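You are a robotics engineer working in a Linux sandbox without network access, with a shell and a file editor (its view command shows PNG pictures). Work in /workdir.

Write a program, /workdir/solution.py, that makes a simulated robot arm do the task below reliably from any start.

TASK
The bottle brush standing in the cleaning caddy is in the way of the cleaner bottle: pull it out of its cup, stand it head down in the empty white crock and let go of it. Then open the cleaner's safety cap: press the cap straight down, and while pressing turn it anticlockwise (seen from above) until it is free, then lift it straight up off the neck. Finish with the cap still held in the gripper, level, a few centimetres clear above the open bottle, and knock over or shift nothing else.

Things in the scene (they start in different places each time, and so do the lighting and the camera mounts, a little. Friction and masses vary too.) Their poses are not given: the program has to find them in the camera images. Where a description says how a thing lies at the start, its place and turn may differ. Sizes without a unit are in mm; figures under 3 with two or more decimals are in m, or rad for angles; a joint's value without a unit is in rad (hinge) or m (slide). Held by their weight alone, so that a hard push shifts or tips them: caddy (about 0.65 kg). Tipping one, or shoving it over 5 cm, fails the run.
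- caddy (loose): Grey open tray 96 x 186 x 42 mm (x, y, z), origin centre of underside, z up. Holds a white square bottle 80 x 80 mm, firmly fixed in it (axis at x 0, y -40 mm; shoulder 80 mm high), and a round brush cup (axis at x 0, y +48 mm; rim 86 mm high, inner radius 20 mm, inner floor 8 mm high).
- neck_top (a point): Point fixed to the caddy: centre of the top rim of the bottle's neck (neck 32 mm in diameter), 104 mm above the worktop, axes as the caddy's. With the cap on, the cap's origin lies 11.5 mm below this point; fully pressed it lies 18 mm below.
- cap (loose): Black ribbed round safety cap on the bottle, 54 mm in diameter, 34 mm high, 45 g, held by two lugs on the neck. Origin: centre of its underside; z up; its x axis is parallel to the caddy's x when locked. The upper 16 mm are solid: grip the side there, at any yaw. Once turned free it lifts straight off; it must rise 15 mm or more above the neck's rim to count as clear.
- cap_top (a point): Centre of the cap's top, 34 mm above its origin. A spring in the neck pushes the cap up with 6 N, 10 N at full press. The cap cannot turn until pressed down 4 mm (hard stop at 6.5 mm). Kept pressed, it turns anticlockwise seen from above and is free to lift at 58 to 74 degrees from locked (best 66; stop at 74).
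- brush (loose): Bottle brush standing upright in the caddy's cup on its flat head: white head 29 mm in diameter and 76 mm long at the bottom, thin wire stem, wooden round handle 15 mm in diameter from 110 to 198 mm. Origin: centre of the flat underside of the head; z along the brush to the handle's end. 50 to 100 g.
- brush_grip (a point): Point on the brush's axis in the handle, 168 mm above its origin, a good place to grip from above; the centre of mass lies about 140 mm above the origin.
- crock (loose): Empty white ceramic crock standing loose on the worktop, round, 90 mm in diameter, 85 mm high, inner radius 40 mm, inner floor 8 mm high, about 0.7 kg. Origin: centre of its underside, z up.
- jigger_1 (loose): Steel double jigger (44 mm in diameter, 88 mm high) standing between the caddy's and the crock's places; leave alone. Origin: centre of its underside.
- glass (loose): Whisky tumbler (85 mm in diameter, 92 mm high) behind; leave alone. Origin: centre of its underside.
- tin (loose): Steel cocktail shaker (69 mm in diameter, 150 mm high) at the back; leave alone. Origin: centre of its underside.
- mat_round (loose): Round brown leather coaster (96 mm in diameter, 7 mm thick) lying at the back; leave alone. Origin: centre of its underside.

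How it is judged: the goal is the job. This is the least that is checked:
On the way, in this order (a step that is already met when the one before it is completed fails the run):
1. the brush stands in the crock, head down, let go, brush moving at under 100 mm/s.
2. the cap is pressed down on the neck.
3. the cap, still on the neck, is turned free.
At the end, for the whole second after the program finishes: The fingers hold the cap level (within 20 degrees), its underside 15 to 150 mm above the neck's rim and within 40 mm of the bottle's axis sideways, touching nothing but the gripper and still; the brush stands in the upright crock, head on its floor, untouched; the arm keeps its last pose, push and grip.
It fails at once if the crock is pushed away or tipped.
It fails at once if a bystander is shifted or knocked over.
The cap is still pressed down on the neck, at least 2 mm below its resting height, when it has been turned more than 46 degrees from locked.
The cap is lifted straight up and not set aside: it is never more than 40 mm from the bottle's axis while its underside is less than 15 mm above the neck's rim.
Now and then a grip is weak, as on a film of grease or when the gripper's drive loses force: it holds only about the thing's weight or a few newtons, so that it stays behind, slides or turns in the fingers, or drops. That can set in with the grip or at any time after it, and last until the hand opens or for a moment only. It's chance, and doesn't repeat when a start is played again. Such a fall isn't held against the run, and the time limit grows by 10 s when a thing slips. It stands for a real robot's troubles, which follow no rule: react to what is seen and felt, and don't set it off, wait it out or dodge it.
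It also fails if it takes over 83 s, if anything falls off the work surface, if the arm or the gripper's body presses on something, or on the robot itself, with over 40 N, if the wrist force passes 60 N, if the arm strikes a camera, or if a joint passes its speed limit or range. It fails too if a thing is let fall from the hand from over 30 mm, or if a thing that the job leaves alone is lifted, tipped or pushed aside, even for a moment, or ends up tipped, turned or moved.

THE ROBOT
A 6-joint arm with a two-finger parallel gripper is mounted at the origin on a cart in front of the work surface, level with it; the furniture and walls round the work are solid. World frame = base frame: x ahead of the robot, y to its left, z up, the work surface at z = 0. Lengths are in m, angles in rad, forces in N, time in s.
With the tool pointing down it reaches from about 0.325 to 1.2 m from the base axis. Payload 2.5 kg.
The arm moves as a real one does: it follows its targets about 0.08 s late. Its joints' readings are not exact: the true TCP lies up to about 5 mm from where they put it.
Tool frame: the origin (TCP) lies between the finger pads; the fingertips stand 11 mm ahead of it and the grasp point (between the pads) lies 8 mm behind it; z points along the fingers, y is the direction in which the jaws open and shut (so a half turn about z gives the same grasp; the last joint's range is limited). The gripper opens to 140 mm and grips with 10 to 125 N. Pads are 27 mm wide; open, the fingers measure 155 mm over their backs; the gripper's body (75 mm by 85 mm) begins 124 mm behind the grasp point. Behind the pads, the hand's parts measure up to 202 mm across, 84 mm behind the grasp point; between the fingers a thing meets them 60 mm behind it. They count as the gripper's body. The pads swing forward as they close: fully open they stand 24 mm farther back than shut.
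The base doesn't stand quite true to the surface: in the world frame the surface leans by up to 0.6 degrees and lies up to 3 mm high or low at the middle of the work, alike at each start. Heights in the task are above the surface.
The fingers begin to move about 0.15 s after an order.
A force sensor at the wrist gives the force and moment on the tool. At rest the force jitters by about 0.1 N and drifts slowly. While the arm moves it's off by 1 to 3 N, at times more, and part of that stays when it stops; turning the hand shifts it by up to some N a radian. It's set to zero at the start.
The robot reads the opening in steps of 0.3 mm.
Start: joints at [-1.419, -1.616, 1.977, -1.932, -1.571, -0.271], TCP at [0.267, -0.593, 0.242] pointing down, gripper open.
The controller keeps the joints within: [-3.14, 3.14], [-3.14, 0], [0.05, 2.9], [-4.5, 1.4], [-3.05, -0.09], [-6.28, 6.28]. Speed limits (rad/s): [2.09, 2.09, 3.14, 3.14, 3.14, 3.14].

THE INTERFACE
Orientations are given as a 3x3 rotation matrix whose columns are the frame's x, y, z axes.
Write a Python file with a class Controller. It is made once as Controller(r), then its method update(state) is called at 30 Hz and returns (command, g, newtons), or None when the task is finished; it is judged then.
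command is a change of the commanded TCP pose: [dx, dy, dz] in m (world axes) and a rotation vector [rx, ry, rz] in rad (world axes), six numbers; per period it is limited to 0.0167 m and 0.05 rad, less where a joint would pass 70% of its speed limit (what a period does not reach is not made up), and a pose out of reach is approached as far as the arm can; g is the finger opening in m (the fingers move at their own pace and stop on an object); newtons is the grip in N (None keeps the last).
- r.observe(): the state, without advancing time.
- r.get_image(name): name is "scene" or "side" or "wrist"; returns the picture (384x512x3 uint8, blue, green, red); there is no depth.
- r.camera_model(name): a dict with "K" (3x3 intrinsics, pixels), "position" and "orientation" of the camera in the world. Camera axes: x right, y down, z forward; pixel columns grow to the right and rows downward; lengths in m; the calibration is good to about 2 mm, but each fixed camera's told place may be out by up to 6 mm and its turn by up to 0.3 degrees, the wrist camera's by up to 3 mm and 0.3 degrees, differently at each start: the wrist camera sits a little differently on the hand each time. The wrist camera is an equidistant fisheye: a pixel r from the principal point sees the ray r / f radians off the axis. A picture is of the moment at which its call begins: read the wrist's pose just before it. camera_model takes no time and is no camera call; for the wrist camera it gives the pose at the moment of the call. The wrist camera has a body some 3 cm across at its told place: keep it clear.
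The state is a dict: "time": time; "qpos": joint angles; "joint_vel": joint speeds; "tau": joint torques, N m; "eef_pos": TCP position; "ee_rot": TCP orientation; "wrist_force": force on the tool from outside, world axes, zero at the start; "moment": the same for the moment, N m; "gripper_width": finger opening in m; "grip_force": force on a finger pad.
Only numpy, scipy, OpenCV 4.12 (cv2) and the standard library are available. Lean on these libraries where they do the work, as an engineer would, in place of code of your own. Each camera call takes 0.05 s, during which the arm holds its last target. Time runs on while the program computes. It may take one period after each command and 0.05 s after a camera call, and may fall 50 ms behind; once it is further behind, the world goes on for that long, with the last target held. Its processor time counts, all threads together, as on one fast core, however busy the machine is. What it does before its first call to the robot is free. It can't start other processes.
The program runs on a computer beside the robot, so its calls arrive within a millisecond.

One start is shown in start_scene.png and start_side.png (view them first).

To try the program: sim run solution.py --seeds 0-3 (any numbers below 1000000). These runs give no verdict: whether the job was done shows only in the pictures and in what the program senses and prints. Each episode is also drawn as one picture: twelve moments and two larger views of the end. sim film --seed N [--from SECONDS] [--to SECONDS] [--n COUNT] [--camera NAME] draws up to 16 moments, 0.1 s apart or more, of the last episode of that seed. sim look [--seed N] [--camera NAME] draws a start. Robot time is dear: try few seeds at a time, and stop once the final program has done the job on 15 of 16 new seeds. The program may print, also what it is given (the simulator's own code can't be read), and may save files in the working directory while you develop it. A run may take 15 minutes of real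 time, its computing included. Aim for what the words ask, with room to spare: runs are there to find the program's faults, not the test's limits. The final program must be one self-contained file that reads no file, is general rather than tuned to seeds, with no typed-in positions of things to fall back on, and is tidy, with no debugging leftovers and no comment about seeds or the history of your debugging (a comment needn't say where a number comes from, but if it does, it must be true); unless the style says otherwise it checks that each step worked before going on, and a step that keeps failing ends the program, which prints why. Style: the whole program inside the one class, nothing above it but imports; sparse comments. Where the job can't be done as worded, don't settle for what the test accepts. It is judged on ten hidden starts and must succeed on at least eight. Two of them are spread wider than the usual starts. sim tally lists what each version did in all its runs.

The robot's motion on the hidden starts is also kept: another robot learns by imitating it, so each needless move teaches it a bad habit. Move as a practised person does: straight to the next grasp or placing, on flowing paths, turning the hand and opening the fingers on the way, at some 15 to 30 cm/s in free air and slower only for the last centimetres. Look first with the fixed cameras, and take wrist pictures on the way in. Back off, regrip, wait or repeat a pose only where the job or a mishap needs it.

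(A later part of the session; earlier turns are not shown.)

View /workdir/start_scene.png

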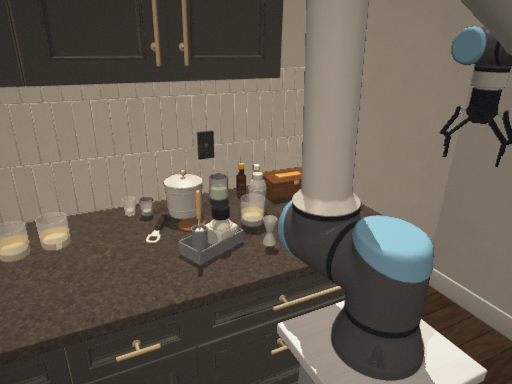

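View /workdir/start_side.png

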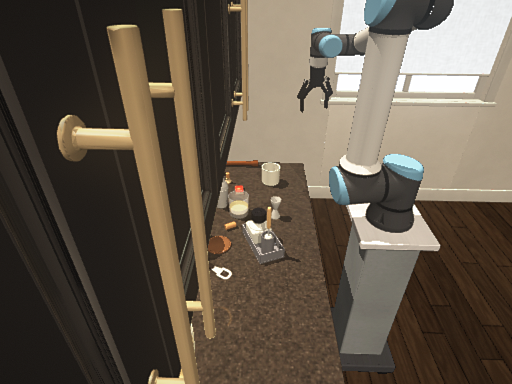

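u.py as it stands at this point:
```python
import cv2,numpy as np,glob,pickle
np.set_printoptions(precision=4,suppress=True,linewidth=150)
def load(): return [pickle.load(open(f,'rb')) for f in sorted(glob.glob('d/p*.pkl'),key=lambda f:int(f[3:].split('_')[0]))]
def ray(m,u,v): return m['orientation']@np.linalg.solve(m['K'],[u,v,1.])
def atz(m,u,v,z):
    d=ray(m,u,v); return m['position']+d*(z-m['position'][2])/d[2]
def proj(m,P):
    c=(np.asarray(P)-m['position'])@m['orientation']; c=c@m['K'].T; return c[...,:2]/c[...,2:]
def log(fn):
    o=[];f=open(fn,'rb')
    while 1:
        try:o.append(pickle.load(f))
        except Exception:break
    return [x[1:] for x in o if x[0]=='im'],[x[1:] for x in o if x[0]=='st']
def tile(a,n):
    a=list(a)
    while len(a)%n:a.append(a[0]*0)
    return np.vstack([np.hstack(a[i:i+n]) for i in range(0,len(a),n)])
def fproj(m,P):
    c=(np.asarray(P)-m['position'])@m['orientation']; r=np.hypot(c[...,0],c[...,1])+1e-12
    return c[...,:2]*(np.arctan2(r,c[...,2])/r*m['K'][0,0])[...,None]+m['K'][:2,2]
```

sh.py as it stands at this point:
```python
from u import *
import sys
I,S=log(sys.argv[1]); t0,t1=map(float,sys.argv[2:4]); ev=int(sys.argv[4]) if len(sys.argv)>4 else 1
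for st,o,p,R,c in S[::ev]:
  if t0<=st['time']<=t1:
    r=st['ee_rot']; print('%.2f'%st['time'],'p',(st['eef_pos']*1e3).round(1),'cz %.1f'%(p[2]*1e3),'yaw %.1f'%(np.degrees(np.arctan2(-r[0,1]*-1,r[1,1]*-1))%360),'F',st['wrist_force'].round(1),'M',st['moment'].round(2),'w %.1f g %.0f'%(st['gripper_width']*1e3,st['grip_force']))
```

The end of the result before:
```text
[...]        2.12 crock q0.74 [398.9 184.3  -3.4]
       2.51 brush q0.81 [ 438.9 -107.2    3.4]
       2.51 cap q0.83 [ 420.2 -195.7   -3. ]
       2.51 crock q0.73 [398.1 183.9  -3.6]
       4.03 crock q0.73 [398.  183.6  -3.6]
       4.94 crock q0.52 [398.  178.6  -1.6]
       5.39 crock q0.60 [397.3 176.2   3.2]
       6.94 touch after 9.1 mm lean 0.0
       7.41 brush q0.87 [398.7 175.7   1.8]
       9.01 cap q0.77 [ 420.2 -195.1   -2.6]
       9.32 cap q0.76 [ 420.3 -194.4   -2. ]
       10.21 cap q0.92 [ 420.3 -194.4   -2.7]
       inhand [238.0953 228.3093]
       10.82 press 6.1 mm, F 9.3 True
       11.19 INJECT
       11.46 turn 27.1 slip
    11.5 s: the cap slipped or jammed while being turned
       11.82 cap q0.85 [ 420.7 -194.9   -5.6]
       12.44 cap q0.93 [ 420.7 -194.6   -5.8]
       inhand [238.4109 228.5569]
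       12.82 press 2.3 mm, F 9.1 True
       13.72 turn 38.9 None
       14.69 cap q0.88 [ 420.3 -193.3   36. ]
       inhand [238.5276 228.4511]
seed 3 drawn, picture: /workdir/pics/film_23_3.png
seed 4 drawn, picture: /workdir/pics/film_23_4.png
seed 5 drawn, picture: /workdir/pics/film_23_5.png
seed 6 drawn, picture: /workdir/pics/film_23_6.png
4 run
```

```bash
cd /workdir; python3 -c "
from u import *
o=[]
for f,n in (('logs/219212_3926.pkl',12),('logs/219213_3924.pkl',12)):
  I,S=log(f)
  for x in I[3:3+n]:
    im=cv2.resize(x[3][40:300,110:370],None,fx=1.25,fy=1.25,interpolation=cv2.INTER_CUBIC); cv2.putText(im,'%.2f'%x[1]['time'],(5,20),0,.7,(0,255,0),2); o.append(im)
cv2.imwrite('d/m.png',tile(o,6))"; python3 sh.py logs/219213_3924.pkl 4.2 5.2
```

View /workdir/d/m.png

```text
4.20 p [527.3 191.  167.5] cz 167.6 yaw 180.0 F [ 3.2 -3.   0.2] M [-0.19 -0.02  0.01] w 60.0 g 0
4.23 p [527.3 191.  167.5] cz 167.6 yaw 180.0 F [ 3.1 -3.   0.3] M [-0.2  -0.01  0.02] w 51.9 g 0
4.27 p [527.3 191.  167.5] cz 167.6 yaw 180.0 F [ 3.3 -3.   0.1] M [-0.2  -0.01  0.02] w 43.5 g 0
4.30 p [527.3 191.  167.6] cz 167.6 yaw 180.0 F [ 3.1 -3.   0.3] M [-0.2  -0.    0.02] w 35.0 g 0
4.33 p [527.4 191.  167.6] cz 167.6 yaw 180.0 F [ 3.1 -2.9  0.2] M [-0.2  -0.01  0.02] w 27.0 g 0
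4.37 p [527.3 191.  167.6] cz 167.6 yaw 180.0 F [ 3.2 -3.   0.2] M [-0.2  -0.    0.02] w 18.5 g 0
4.40 p [527.4 191.  167.6] cz 167.6 yaw 180.0 F [ 4.2 -2.6  1.4] M [-0.14 -0.15  0.02] w 13.8 g 22
4.43 p [527.4 191.  167.7] cz 168.5 yaw 180.0 F [ 3.3 -3.   1.2] M [-0.18 -0.05  0.02] w 13.8 g 22
4.47 p [527.4 191.  167.7] cz 170.2 yaw 180.0 F [ 3.4 -2.9  0.8] M [-0.17 -0.09  0.02] w 13.8 g 22
4.50 p [527.3 191.  167.9] cz 172.9 yaw 180.0 F [ 3.2 -2.9 -1.4] M [-0.19  0.02  0.02] w 13.8 g 22
4.53 p [527.1 191.  168.6] cz 176.5 yaw 180.0 F [ 2.9 -3.1 -1.7] M [-0.2   0.02  0.02] w 13.8 g 22
4.57 p [527.  191.  170.1] cz 180.9 yaw 180.0 F [ 3.3 -2.8 -1.9] M [-0.19  0.02  0.02] w 13.8 g 22
4.60 p [527.  191.  172.5] cz 186.2 yaw 180.0 F [ 3.5 -2.8 -2.1] M [-0.2   0.03  0.01] w 13.8 g 22
4.63 p [526.9 191.  175.9] cz 192.5 yaw 180.0 F [ 3.9 -2.7 -2.4] M [-0.19  0.02  0.02] w 13.8 g 22
4.67 p [526.9 191.  180.2] cz 199.6 yaw 180.0 F [ 3.6 -2.7 -2.4] M [-0.18  0.01  0.02] w 13.8 g 22
4.70 p [526.9 191.  185.3] cz 207.6 yaw 180.0 F [ 3.3 -2.9 -2.1] M [-0.18  0.02  0.02] w 13.8 g 22
4.73 p [526.9 191.  191.4] cz 216.5 yaw 180.0 F [ 3.1 -1.9 -1.7] M [-0.18  0.02  0.03] w 13.8 g 22
4.77 p [527.  191.  198.3] cz 225.8 yaw 180.0 F [ 2.3 -2.8 -2. ] M [-0.18  0.02  0.02] w 13.8 g 22
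4.80 p [527.  191.  206.2] cz 235.1 yaw 180.0 F [ 2.5 -2.8 -2.9] M [-0.19  0.04  0.02] w 13.8 g 22
4.83 p [527.  191.  214.8] cz 244.5 yaw 180.0 F [ 2.6 -2.7 -2. ] M [-0.18  0.03  0.02] w 13.8 g 22
4.87 p [527.1 191.  223.9] cz 253.8 yaw 180.0 F [ 2.  -2.3 -1. ] M [-0.18  0.01  0.02] w 13.8 g 22
4.90 p [527.2 191.  233.2] cz 252.9 yaw 180.0 F [ 2.9 -1.8 -1.3] M [-0.19  0.01  0.02] w 13.8 g 22
4.98 p [528.2 191.  251.9] cz 251.1 yaw 180.0 F [ 3.  -2.7  4.9] M [-0.19 -0.13  0.02] w 13.8 g 22
5.02 p [528.4 191.  253.9] cz 248.5 yaw 180.0 F [ 3.4 -2.6  2.7] M [-0.18 -0.06  0.03] w 13.8 g 22
5.05 p [528.3 191.  253.6] cz 244.9 yaw 180.0 F [ 3.  -2.6  1.3] M [-0.18 -0.    0.03] w 13.8 g 22
5.08 p [528.  191.  251.9] cz 240.5 yaw 180.0 F [ 3.1 -2.2  0.8] M [-0.19  0.02  0.02] w 13.8 g 22
5.12 p [527.9 191.  249.1] cz 235.1 yaw 180.0 F [ 3.4 -2.5  1. ] M [-0.19  0.02  0.03] w 13.8 g 22
5.15 p [527.7 191.  245.5] cz 229.2 yaw 180.0 F [ 3.9 -2.4  1.1] M [-0.19  0.01  0.02] w 13.8 g 22
5.18 p [527.7 191.  241.1] cz 223.6 yaw 180.0 F [ 3.6 -3.4  1.4] M [-0.19  0.    0.03] w 13.8 g 22
```

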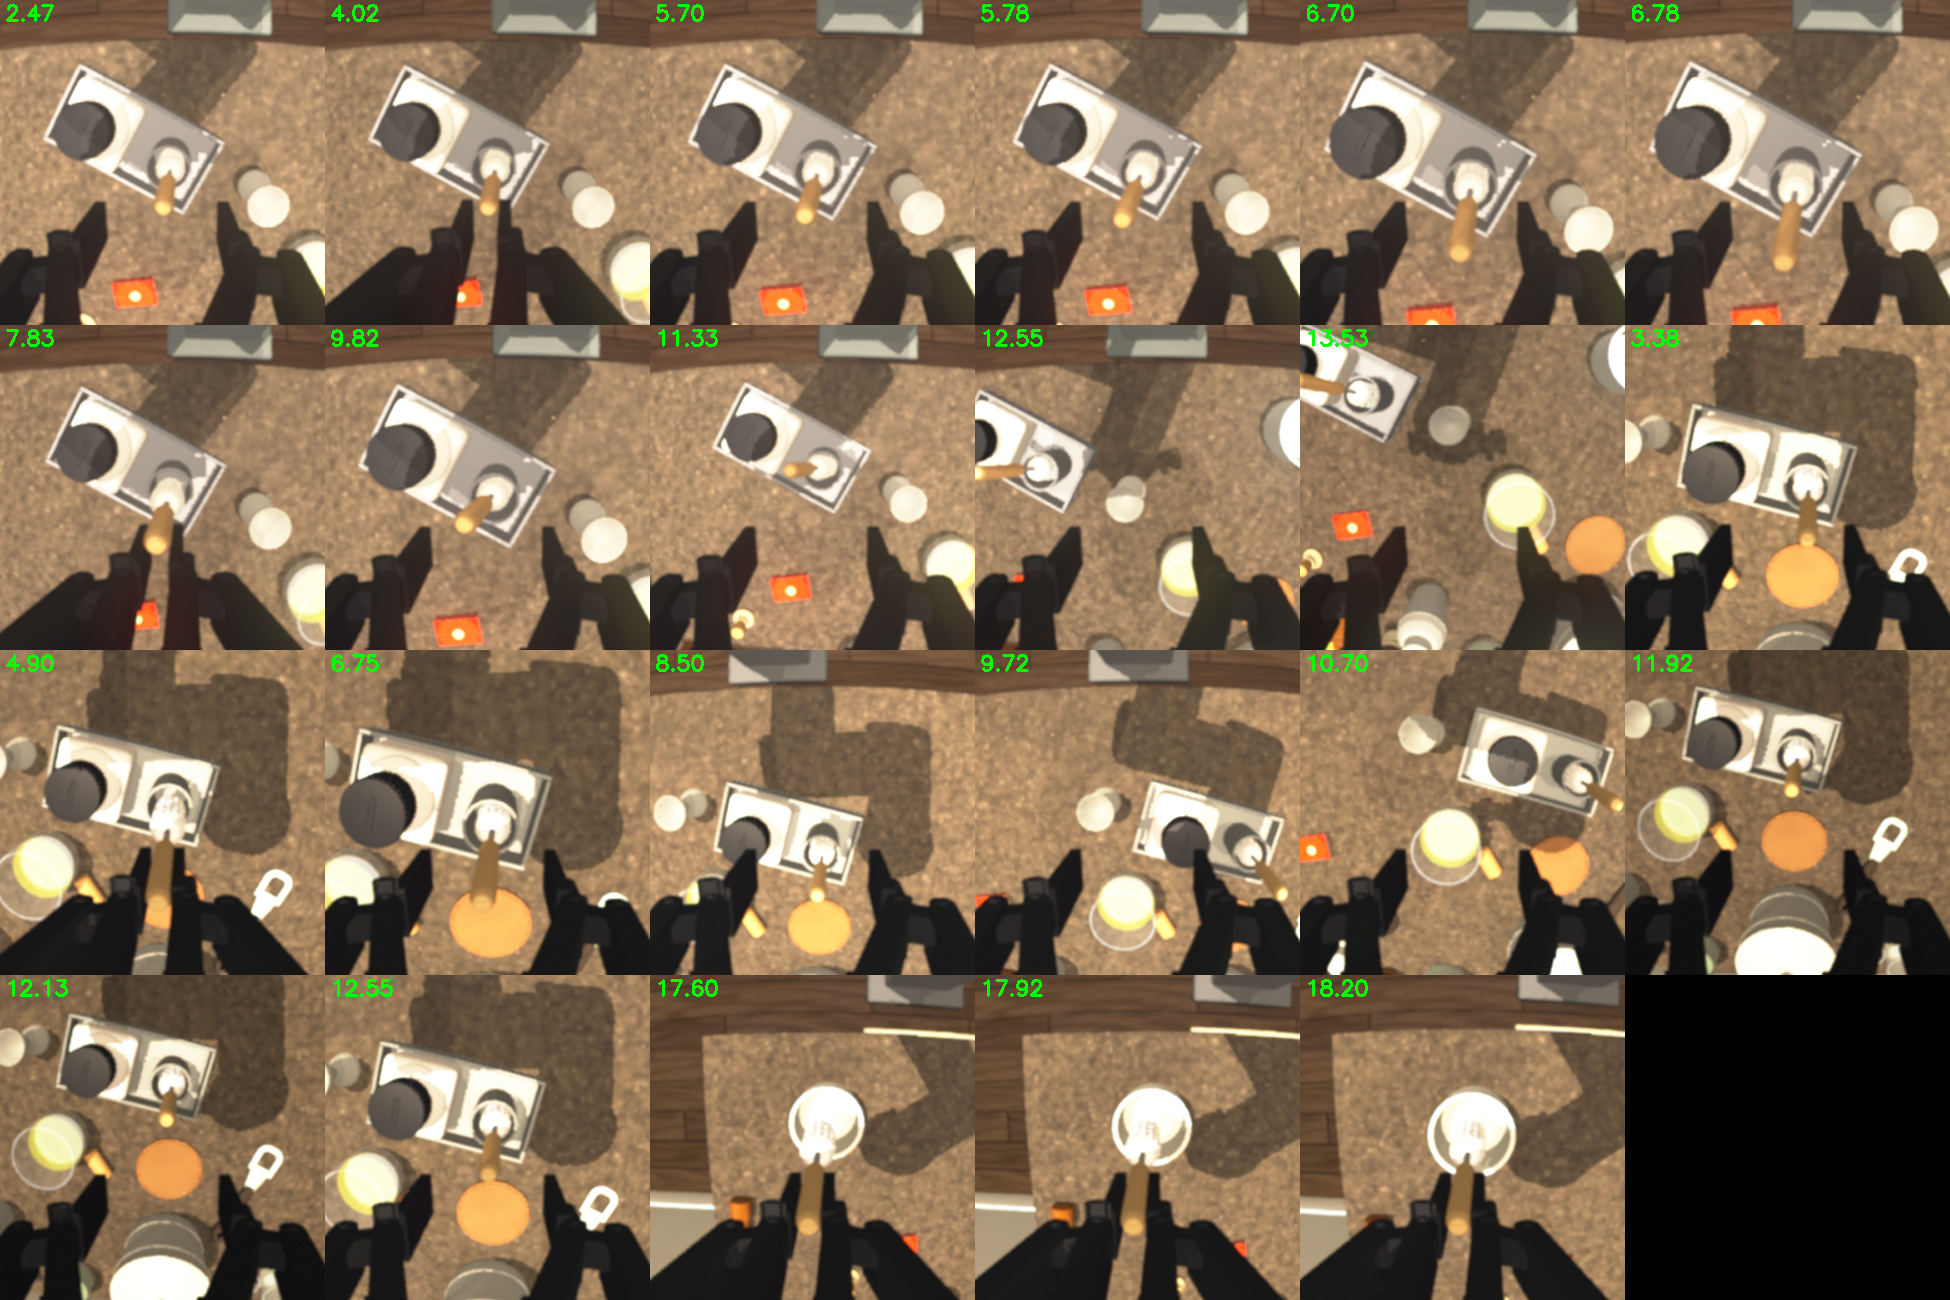

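```bash
cd /workdir; python3 sh.py logs/219212_3926.pkl 6.9 9.7 | awk 'NR<32 || NR%3==0'; python3 sh.py logs/219212_3928.pkl 11.1 12.9
```

```text
6.90 p [ 456.2 -138.7  167.4] cz 168.6 yaw 180.0 F [ 1.9  5.4 -0.3] M [0.14 0.04 0.03] w 70.1 g 0
6.93 p [ 457.3 -138.3  167.7] cz 168.6 yaw 180.0 F [2.9 6.  0.2] M [ 0.18 -0.08  0.04] w 70.1 g 0
6.97 p [ 458.4 -138.   168.1] cz 168.6 yaw 180.0 F [3.3 5.5 0.2] M [ 0.19 -0.16  0.03] w 70.1 g 0
7.00 p [ 459.1 -137.9  168.5] cz 168.6 yaw 180.0 F [3.1 5.3 0.2] M [ 0.17 -0.16  0.03] w 70.1 g 0
7.03 p [ 459.4 -137.9  168.6] cz 168.6 yaw 180.0 F [2.5 5.3 0.1] M [ 0.17 -0.11  0.03] w 70.1 g 0
7.07 p [ 459.5 -137.8  168.6] cz 168.6 yaw 180.0 F [2.2 5.2 0.1] M [ 0.16 -0.08  0.04] w 70.1 g 0
7.10 p [ 459.5 -137.8  168.6] cz 168.6 yaw 180.0 F [2.2 5.2 0. ] M [ 0.16 -0.07  0.03] w 67.7 g 0
7.13 p [ 459.5 -137.8  168.6] cz 168.6 yaw 180.0 F [ 2.2  5.2 -0.1] M [ 0.16 -0.07  0.03] w 60.0 g 0
7.17 p [ 459.5 -137.8  168.6] cz 168.6 yaw 180.0 F [ 2.2  5.2 -0.1] M [ 0.15 -0.07  0.04] w 51.9 g 0
7.20 p [ 459.5 -137.8  168.6] cz 168.6 yaw 180.0 F [ 2.2  5.2 -0. ] M [ 0.15 -0.07  0.03] w 43.5 g 0
7.23 p [ 459.5 -137.8  168.6] cz 168.6 yaw 180.0 F [ 2.3  5.3 -0.1] M [ 0.16 -0.07  0.03] w 35.0 g 0
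7.27 p [ 459.5 -137.8  168.6] cz 168.6 yaw 180.0 F [ 2.1  5.3 -0. ] M [ 0.15 -0.07  0.03] w 27.0 g 0
7.30 p [ 459.5 -137.8  168.6] cz 168.6 yaw 180.0 F [ 2.3  5.2 -0. ] M [ 0.16 -0.07  0.04] w 18.5 g 0
7.33 p [ 459.5 -137.8  168.6] cz 168.6 yaw 180.0 F [3.  6.2 2.5] M [ 0.45 -0.12  0.03] w 13.1 g 23
7.37 p [ 459.6 -137.8  168.7] cz 169.5 yaw 180.0 F [2.3 5.7 1.3] M [ 0.39 -0.    0.03] w 13.1 g 22
7.40 p [ 459.6 -137.8  168.7] cz 171.2 yaw 180.0 F [2.4 5.6 1. ] M [ 0.36 -0.03  0.03] w 13.1 g 22
7.43 p [ 459.5 -137.7  168.9] cz 173.9 yaw 180.0 F [ 2.3  5.3 -1.7] M [ 0.13 -0.1   0.04] w 13.1 g 22
7.47 p [ 459.4 -137.6  169.6] cz 177.5 yaw 180.0 F [ 2.4  5.5 -2.1] M [ 0.15 -0.08  0.03] w 13.1 g 22
7.50 p [ 459.3 -137.6  171.2] cz 181.9 yaw 180.0 F [ 2.   5.2 -2.1] M [ 0.15 -0.07  0.03] w 13.1 g 22
7.53 p [ 459.2 -137.6  173.6] cz 187.2 yaw 180.0 F [ 2.4  5.5 -2.2] M [ 0.16 -0.08  0.04] w 13.1 g 22
7.57 p [ 459.2 -137.5  176.9] cz 193.5 yaw 180.0 F [ 2.3  5.2 -1.8] M [ 0.16 -0.09  0.04] w 13.1 g 22
7.60 p [ 459.2 -137.5  181.2] cz 200.6 yaw 180.0 F [ 2.5  5.7 -1.5] M [ 0.16 -0.09  0.04] w 13.1 g 22
7.63 p [ 459.2 -137.5  186.4] cz 208.6 yaw 180.0 F [ 2.2  6.  -2.1] M [ 0.15 -0.09  0.04] w 13.1 g 22
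7.67 p [ 459.2 -137.5  192.4] cz 217.5 yaw 180.0 F [ 2.8  6.2 -2.1] M [ 0.14 -0.09  0.04] w 13.1 g 22
7.70 p [ 459.2 -137.5  199.4] cz 226.8 yaw 180.0 F [ 3.2  5.6 -1.9] M [ 0.15 -0.1   0.04] w 13.1 g 22
7.73 p [ 459.2 -137.6  207.2] cz 236.1 yaw 180.0 F [ 2.4  4.8 -1.8] M [ 0.16 -0.09  0.03] w 13.1 g 22
7.77 p [ 459.3 -137.6  215.8] cz 245.5 yaw 180.0 F [ 2.6  4.4 -1. ] M [ 0.16 -0.09  0.04] w 13.1 g 22
7.80 p [ 459.4 -137.7  224.9] cz 254.8 yaw 180.0 F [ 3.2  5.  -1.7] M [ 0.16 -0.09  0.03] w 13.1 g 22
7.83 p [ 459.4 -137.7  234.3] cz 253.9 yaw 180.0 F [ 2.9  5.3 -1.6] M [ 0.15 -0.09  0.04] w 13.1 g 22
7.92 p [ 460.2 -138.2  252.9] cz 252.1 yaw 180.0 F [3.  6.  4.8] M [ 0.13 -0.13  0.04] w 13.1 g 22
7.95 p [ 460.3 -138.3  254.8] cz 249.5 yaw 180.0 F [2.3 5.9 2.5] M [ 0.15 -0.09  0.04] w 13.1 g 22
8.02 p [ 460.1 -138.1  252.8] cz 241.5 yaw 180.0 F [2.  5.6 1. ] M [ 0.17 -0.06  0.04] w 13.1 g 22
8.12 p [ 459.7 -137.9  242.4] cz 229.4 yaw 180.0 F [ 2.4  5.1 -0.8] M [ 0.15 -0.08  0.03] w 13.1 g 22
8.22 p [ 459.5 -137.7  230.1] cz 220.0 yaw 180.0 F [ 2.2  5.2 -1.1] M [ 0.17 -0.08  0.04] w 13.1 g 22
8.32 p [ 459.4 -137.7  220.5] cz 213.2 yaw 180.0 F [ 2.6  5.8 -1.2] M [ 0.17 -0.08  0.03] w 13.1 g 22
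8.42 p [ 459.4 -137.7  213.5] cz 209.1 yaw 180.0 F [ 1.6  5.4 -1.3] M [ 0.16 -0.09  0.04] w 13.1 g 22
8.52 p [ 459.4 -137.7  209.3] cz 207.6 yaw 180.0 F [ 1.7  5.4 -1.4] M [ 0.16 -0.08  0.04] w 13.1 g 22
8.62 p [ 459.4 -137.7  207.5] cz 206.1 yaw 180.0 F [ 2.4  5.1 -0.8] M [ 0.15 -0.08  0.03] w 13.1 g 22
8.72 p [ 459.5 -137.7  206.1] cz 204.6 yaw 180.0 F [ 2.2  5.5 -0.8] M [ 0.15 -0.08  0.03] w 13.1 g 22
8.82 p [ 459.5 -137.7  204.6] cz 203.1 yaw 180.0 F [ 2.3  5.3 -0.7] M [ 0.16 -0.08  0.03] w 13.1 g 22
8.92 p [ 459.5 -137.7  203.1] cz 201.6 yaw 180.0 F [ 2.4  5.5 -0.8] M [ 0.16 -0.08  0.03] w 13.1 g 22
9.02 p [ 459.5 -137.7  201.6] cz 200.1 yaw 180.0 F [ 2.4  5.2 -0.7] M [ 0.17 -0.08  0.03] w 13.1 g 22
9.12 p [ 459.5 -137.7  200.1] cz 198.6 yaw 180.0 F [ 2.4  4.9 -0.3] M [ 0.16 -0.08  0.04] w 13.1 g 22
9.22 p [ 459.5 -137.7  198.6] cz 197.1 yaw 180.0 F [ 2.4  5.4 -0.4] M [ 0.16 -0.09  0.04] w 13.1 g 22
9.32 p [ 459.5 -137.7  197.1] cz 196.6 yaw 180.0 F [ 2.4  5.4 -0.8] M [ 0.15 -0.08  0.04] w 13.1 g 22
9.42 p [ 459.4 -137.7  196.5] cz 196.6 yaw 180.0 F [ 2.2  5.4 -0.8] M [ 0.16 -0.08  0.03] w 13.1 g 22
9.52 p [ 459.5 -137.7  196.5] cz 196.6 yaw 180.0 F [2.3 5.3 0.2] M [ 0.16 -0.07  0.04] w 31.3 g 0
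9.62 p [ 459.5 -137.8  196.6] cz 196.6 yaw 180.0 F [2.2 5.2 0.3] M [ 0.16 -0.06  0.04] w 56.3 g 0
11.12 p [ 420.4 -194.7  106.8] cz 106.2 yaw 154.3 F [-0.6 -7.5  9.5] M [-0.12  0.03 -0.28] w 50.9 g 61
11.16 p [ 420.5 -194.8  106.8] cz 106.2 yaw 156.3 F [ 0.4 -7.4  9.4] M [-0.15  0.01 -0.28] w 50.9 g 61
11.19 p [ 420.5 -194.7  106.9] cz 106.2 yaw 158.5 F [ 0.3 -7.8  8.7] M [-0.17 -0.02 -0.28] w 50.9 g 61
11.22 p [ 420.5 -194.7  106.9] cz 106.2 yaw 160.7 F [ 0.1 -7.4  9.1] M [-0.18 -0.02 -0.27] w 50.9 g 61
11.26 p [ 420.5 -194.8  106.9] cz 106.2 yaw 162.9 F [ 0.1 -7.6  8.6] M [-0.18 -0.03 -0.27] w 50.9 g 61
11.29 p [ 420.5 -194.7  106.9] cz 106.2 yaw 165.2 F [-0.2 -7.6  9.3] M [-0.17 -0.04 -0.26] w 50.9 g 61
11.32 p [ 420.5 -194.8  106.9] cz 106.2 yaw 167.4 F [ 0.4 -7.1  9.1] M [-0.19 -0.05 -0.25] w 50.9 g 61
11.36 p [ 420.5 -194.8  106.9] cz 106.2 yaw 169.6 F [ 0.6 -7.1  8.7] M [-0.16 -0.08 -0.25] w 50.9 g 61
11.39 p [ 420.3 -194.6  106.7] cz 106.2 yaw 171.8 F [ 0.1 -6.9 -0.1] M [-0.2  -0.01 -0.2 ] w 50.9 g 61
11.43 p [ 420.1 -194.4  106.4] cz 106.2 yaw 174.1 F [ 0.2 -6.6 -0.3] M [-0.19 -0.01 -0.19] w 50.9 g 61
11.46 p [ 420.  -194.3  106.3] cz 106.2 yaw 176.2 F [ 0.6 -6.6  0.7] M [-0.19 -0.03 -0.14] w 50.9 g 61
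11.49 p [ 420.  -194.2  106.2] cz 106.2 yaw 176.8 F [ 1.1 -6.9  0.4] M [-0.2  -0.03 -0.15] w 55.6 g 0
11.53 p [ 420.  -194.2  106.2] cz 106.2 yaw 175.8 F [ 1.1 -6.7  0.4] M [-0.2  -0.03 -0.2 ] w 55.6 g 0
11.56 p [ 419.9 -194.2  106.2] cz 106.2 yaw 174.8 F [ 0.9 -7.   0.5] M [-0.21 -0.03 -0.21] w 55.6 g 0
11.59 p [ 419.9 -194.2  106.2] cz 106.2 yaw 174.4 F [ 0.9 -7.3  0.2] M [-0.21 -0.03 -0.2 ] w 55.6 g 0
11.62 p [ 420.  -194.2  106.2] cz 106.2 yaw 174.2 F [ 0.9 -7.   0.1] M [-0.2  -0.03 -0.2 ] w 58.0 g 0
11.66 p [ 420.  -194.2  106.2] cz 106.2 yaw 174.1 F [ 1.  -7.2  0.1] M [-0.21 -0.02 -0.2 ] w 65.4 g 0
11.69 p [ 419.9 -194.2  106.2] cz 106.2 yaw 174.1 F [ 1.  -7.2  0.3] M [-0.2  -0.03 -0.2 ] w 73.8 g 0
11.72 p [ 419.9 -194.2  106.2] cz 106.2 yaw 174.1 F [ 1.  -7.1  0.3] M [-0.2  -0.03 -0.2 ] w 81.9 g 0
11.76 p [ 420.  -194.2  106.2] cz 106.2 yaw 174.1 F [ 0.9 -6.9  0.1] M [-0.22 -0.02 -0.19] w 84.6 g 0
11.79 p [ 419.9 -194.2  106.2] cz 106.2 yaw 174.1 F [ 0.8 -7.1  0.1] M [-0.21 -0.03 -0.2 ] w 84.9 g 0
11.82 p [ 420.  -194.2  106.2] cz 107.0 yaw 174.1 F [ 0.9 -7.1  0.1] M [-0.21 -0.02 -0.2 ] w 84.9 g 0
11.91 p [ 419.9 -194.2  106.2] cz 108.8 yaw 174.1 F [ 1.1 -7.2 -0.2] M [-0.22 -0.05 -0.2 ] w 90.0 g 0
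11.94 p [ 419.8 -194.2  106.4] cz 110.2 yaw 174.1 F [ 1.  -7.4 -0.7] M [-0.21 -0.06 -0.2 ] w 90.0 g 0
11.97 p [ 419.6 -194.2  107.2] cz 111.3 yaw 174.1 F [ 0.7 -7.3 -0.6] M [-0.2  -0.03 -0.2 ] w 90.0 g 0
12.01 p [ 419.4 -194.2  108.4] cz 112.1 yaw 174.1 F [ 0.6 -7.3  0.1] M [-0.19 -0.02 -0.19] w 90.0 g 0
12.04 p [ 419.2 -194.2  109.7] cz 112.3 yaw 174.1 F [ 0.5 -6.9  0.4] M [-0.21 -0.02 -0.19] w 90.0 g 0
12.07 p [ 419.1 -194.3  110.9] cz 112.3 yaw 174.1 F [ 0.5 -7.2  0.6] M [-0.21  0.   -0.19] w 90.0 g 0
12.11 p [ 419.  -194.4  111.7] cz 112.3 yaw 174.1 F [ 0.6 -7.2  0.6] M [-0.22 -0.01 -0.2 ] w 90.0 g 0
12.14 p [ 419.  -194.5  112.2] cz 112.3 yaw 174.1 F [ 0.8 -7.3  0.4] M [-0.22 -0.01 -0.2 ] w 90.0 g 0
12.18 p [ 419.  -194.5  112.3] cz 112.3 yaw 174.1 F [ 0.8 -7.2  0.2] M [-0.21 -0.02 -0.2 ] w 90.0 g 0
12.21 p [ 419.  -194.4  112.3] cz 112.3 yaw 174.1 F [ 0.8 -7.2  0.2] M [-0.22 -0.01 -0.2 ] w 90.0 g 0
12.24 p [ 418.9 -194.4  112.3] cz 112.3 yaw 174.1 F [ 0.9 -7.2 -0.3] M [-0.23 -0.03 -0.19] w 87.6 g 0
12.28 p [ 418.9 -194.4  112.3] cz 112.3 yaw 174.1 F [ 0.8 -7.1 -0.3] M [-0.22 -0.02 -0.2 ] w 80.2 g 0
12.31 p [ 418.9 -194.4  112.3] cz 112.3 yaw 174.1 F [ 0.8 -7.1 -0.1] M [-0.22 -0.01 -0.19] w 71.8 g 0
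12.34 p [ 418.9 -194.4  112.3] cz 112.3 yaw 174.1 F [ 0.9 -7.2 -0.2] M [-0.22 -0.03 -0.19] w 63.4 g 0
12.38 p [ 418.9 -194.4  112.3] cz 112.3 yaw 174.1 F [ 0.8 -7.  -0.2] M [-0.22 -0.03 -0.2 ] w 55.3 g 0
12.41 p [ 418.9 -194.5  112.4] cz 112.3 yaw 174.1 F [-2.9 -4.2  8.3] M [ 0.83  1.24 -0.19] w 50.5 g 60
12.44 p [ 418.9 -194.5  112.5] cz 111.6 yaw 174.1 F [-2.7 -4.6  8.1] M [ 0.71  1.2  -0.19] w 50.5 g 60
12.53 p [ 418.9 -194.5  112.5] cz 110.9 yaw 174.1 F [-3.1 -4.2  8.2] M [ 0.79  1.31 -0.19] w 50.5 g 60
12.56 p [ 419.  -194.5  112.3] cz 110.2 yaw 174.1 F [-2.6 -4.5  8.5] M [ 0.73  1.16 -0.19] w 50.5 g 60
12.59 p [ 419.  -194.5  111.9] cz 109.5 yaw 174.1 F [-2.3 -4.7  8.7] M [ 0.77  1.15 -0.17] w 50.5 g 60
12.62 p [ 419.  -194.5  111.3] cz 108.8 yaw 174.1 F [-2.3 -4.5  8.7] M [ 0.8   1.16 -0.18] w 50.5 g 60
12.66 p [ 419.  -194.5  110.6] cz 108.1 yaw 174.1 F [-2.6 -4.3  9.4] M [ 0.82  1.15 -0.18] w 50.5 g 60
12.69 p [ 419.1 -194.6  110. ] cz 110.0 yaw 174.1 F [-9.9  1.3 30.2] M [ 2.79  3.39 -0.16] w 50.5 g 62
12.72 p [ 419.5 -195.   109.9] cz 110.0 yaw 174.1 F [-7.7  1.2 36. ] M [ 2.91  2.77 -0.08] w 50.5 g 63
12.76 p [ 419.6 -195.   110.2] cz 110.0 yaw 174.1 F [-0.6 -5.  11. ] M [ 0.63  0.48 -0.18] w 50.5 g 61
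12.79 p [ 419.5 -194.9  110.4] cz 110.0 yaw 174.1 F [ 1.1 -7.2  9.4] M [-0.2  -0.22 -0.18] w 50.5 g 60
12.82 p [ 419.5 -194.9  110.6] cz 110.0 yaw 174.1 F [ 1.1 -6.7  9.2] M [-0.1  -0.15 -0.18] w 50.5 g 60
12.86 p [ 419.5 -195.   110.7] cz 110.0 yaw 174.1 F [ 1.5 -7.   8.9] M [-0.22 -0.28 -0.18] w 50.5 g 60
12.89 p [ 419.5 -195.   110.8] cz 110.0 yaw 174.1 F [ 1.7 -7.2  8.9] M [-0.29 -0.36 -0.2 ] w 50.5 g 60
```

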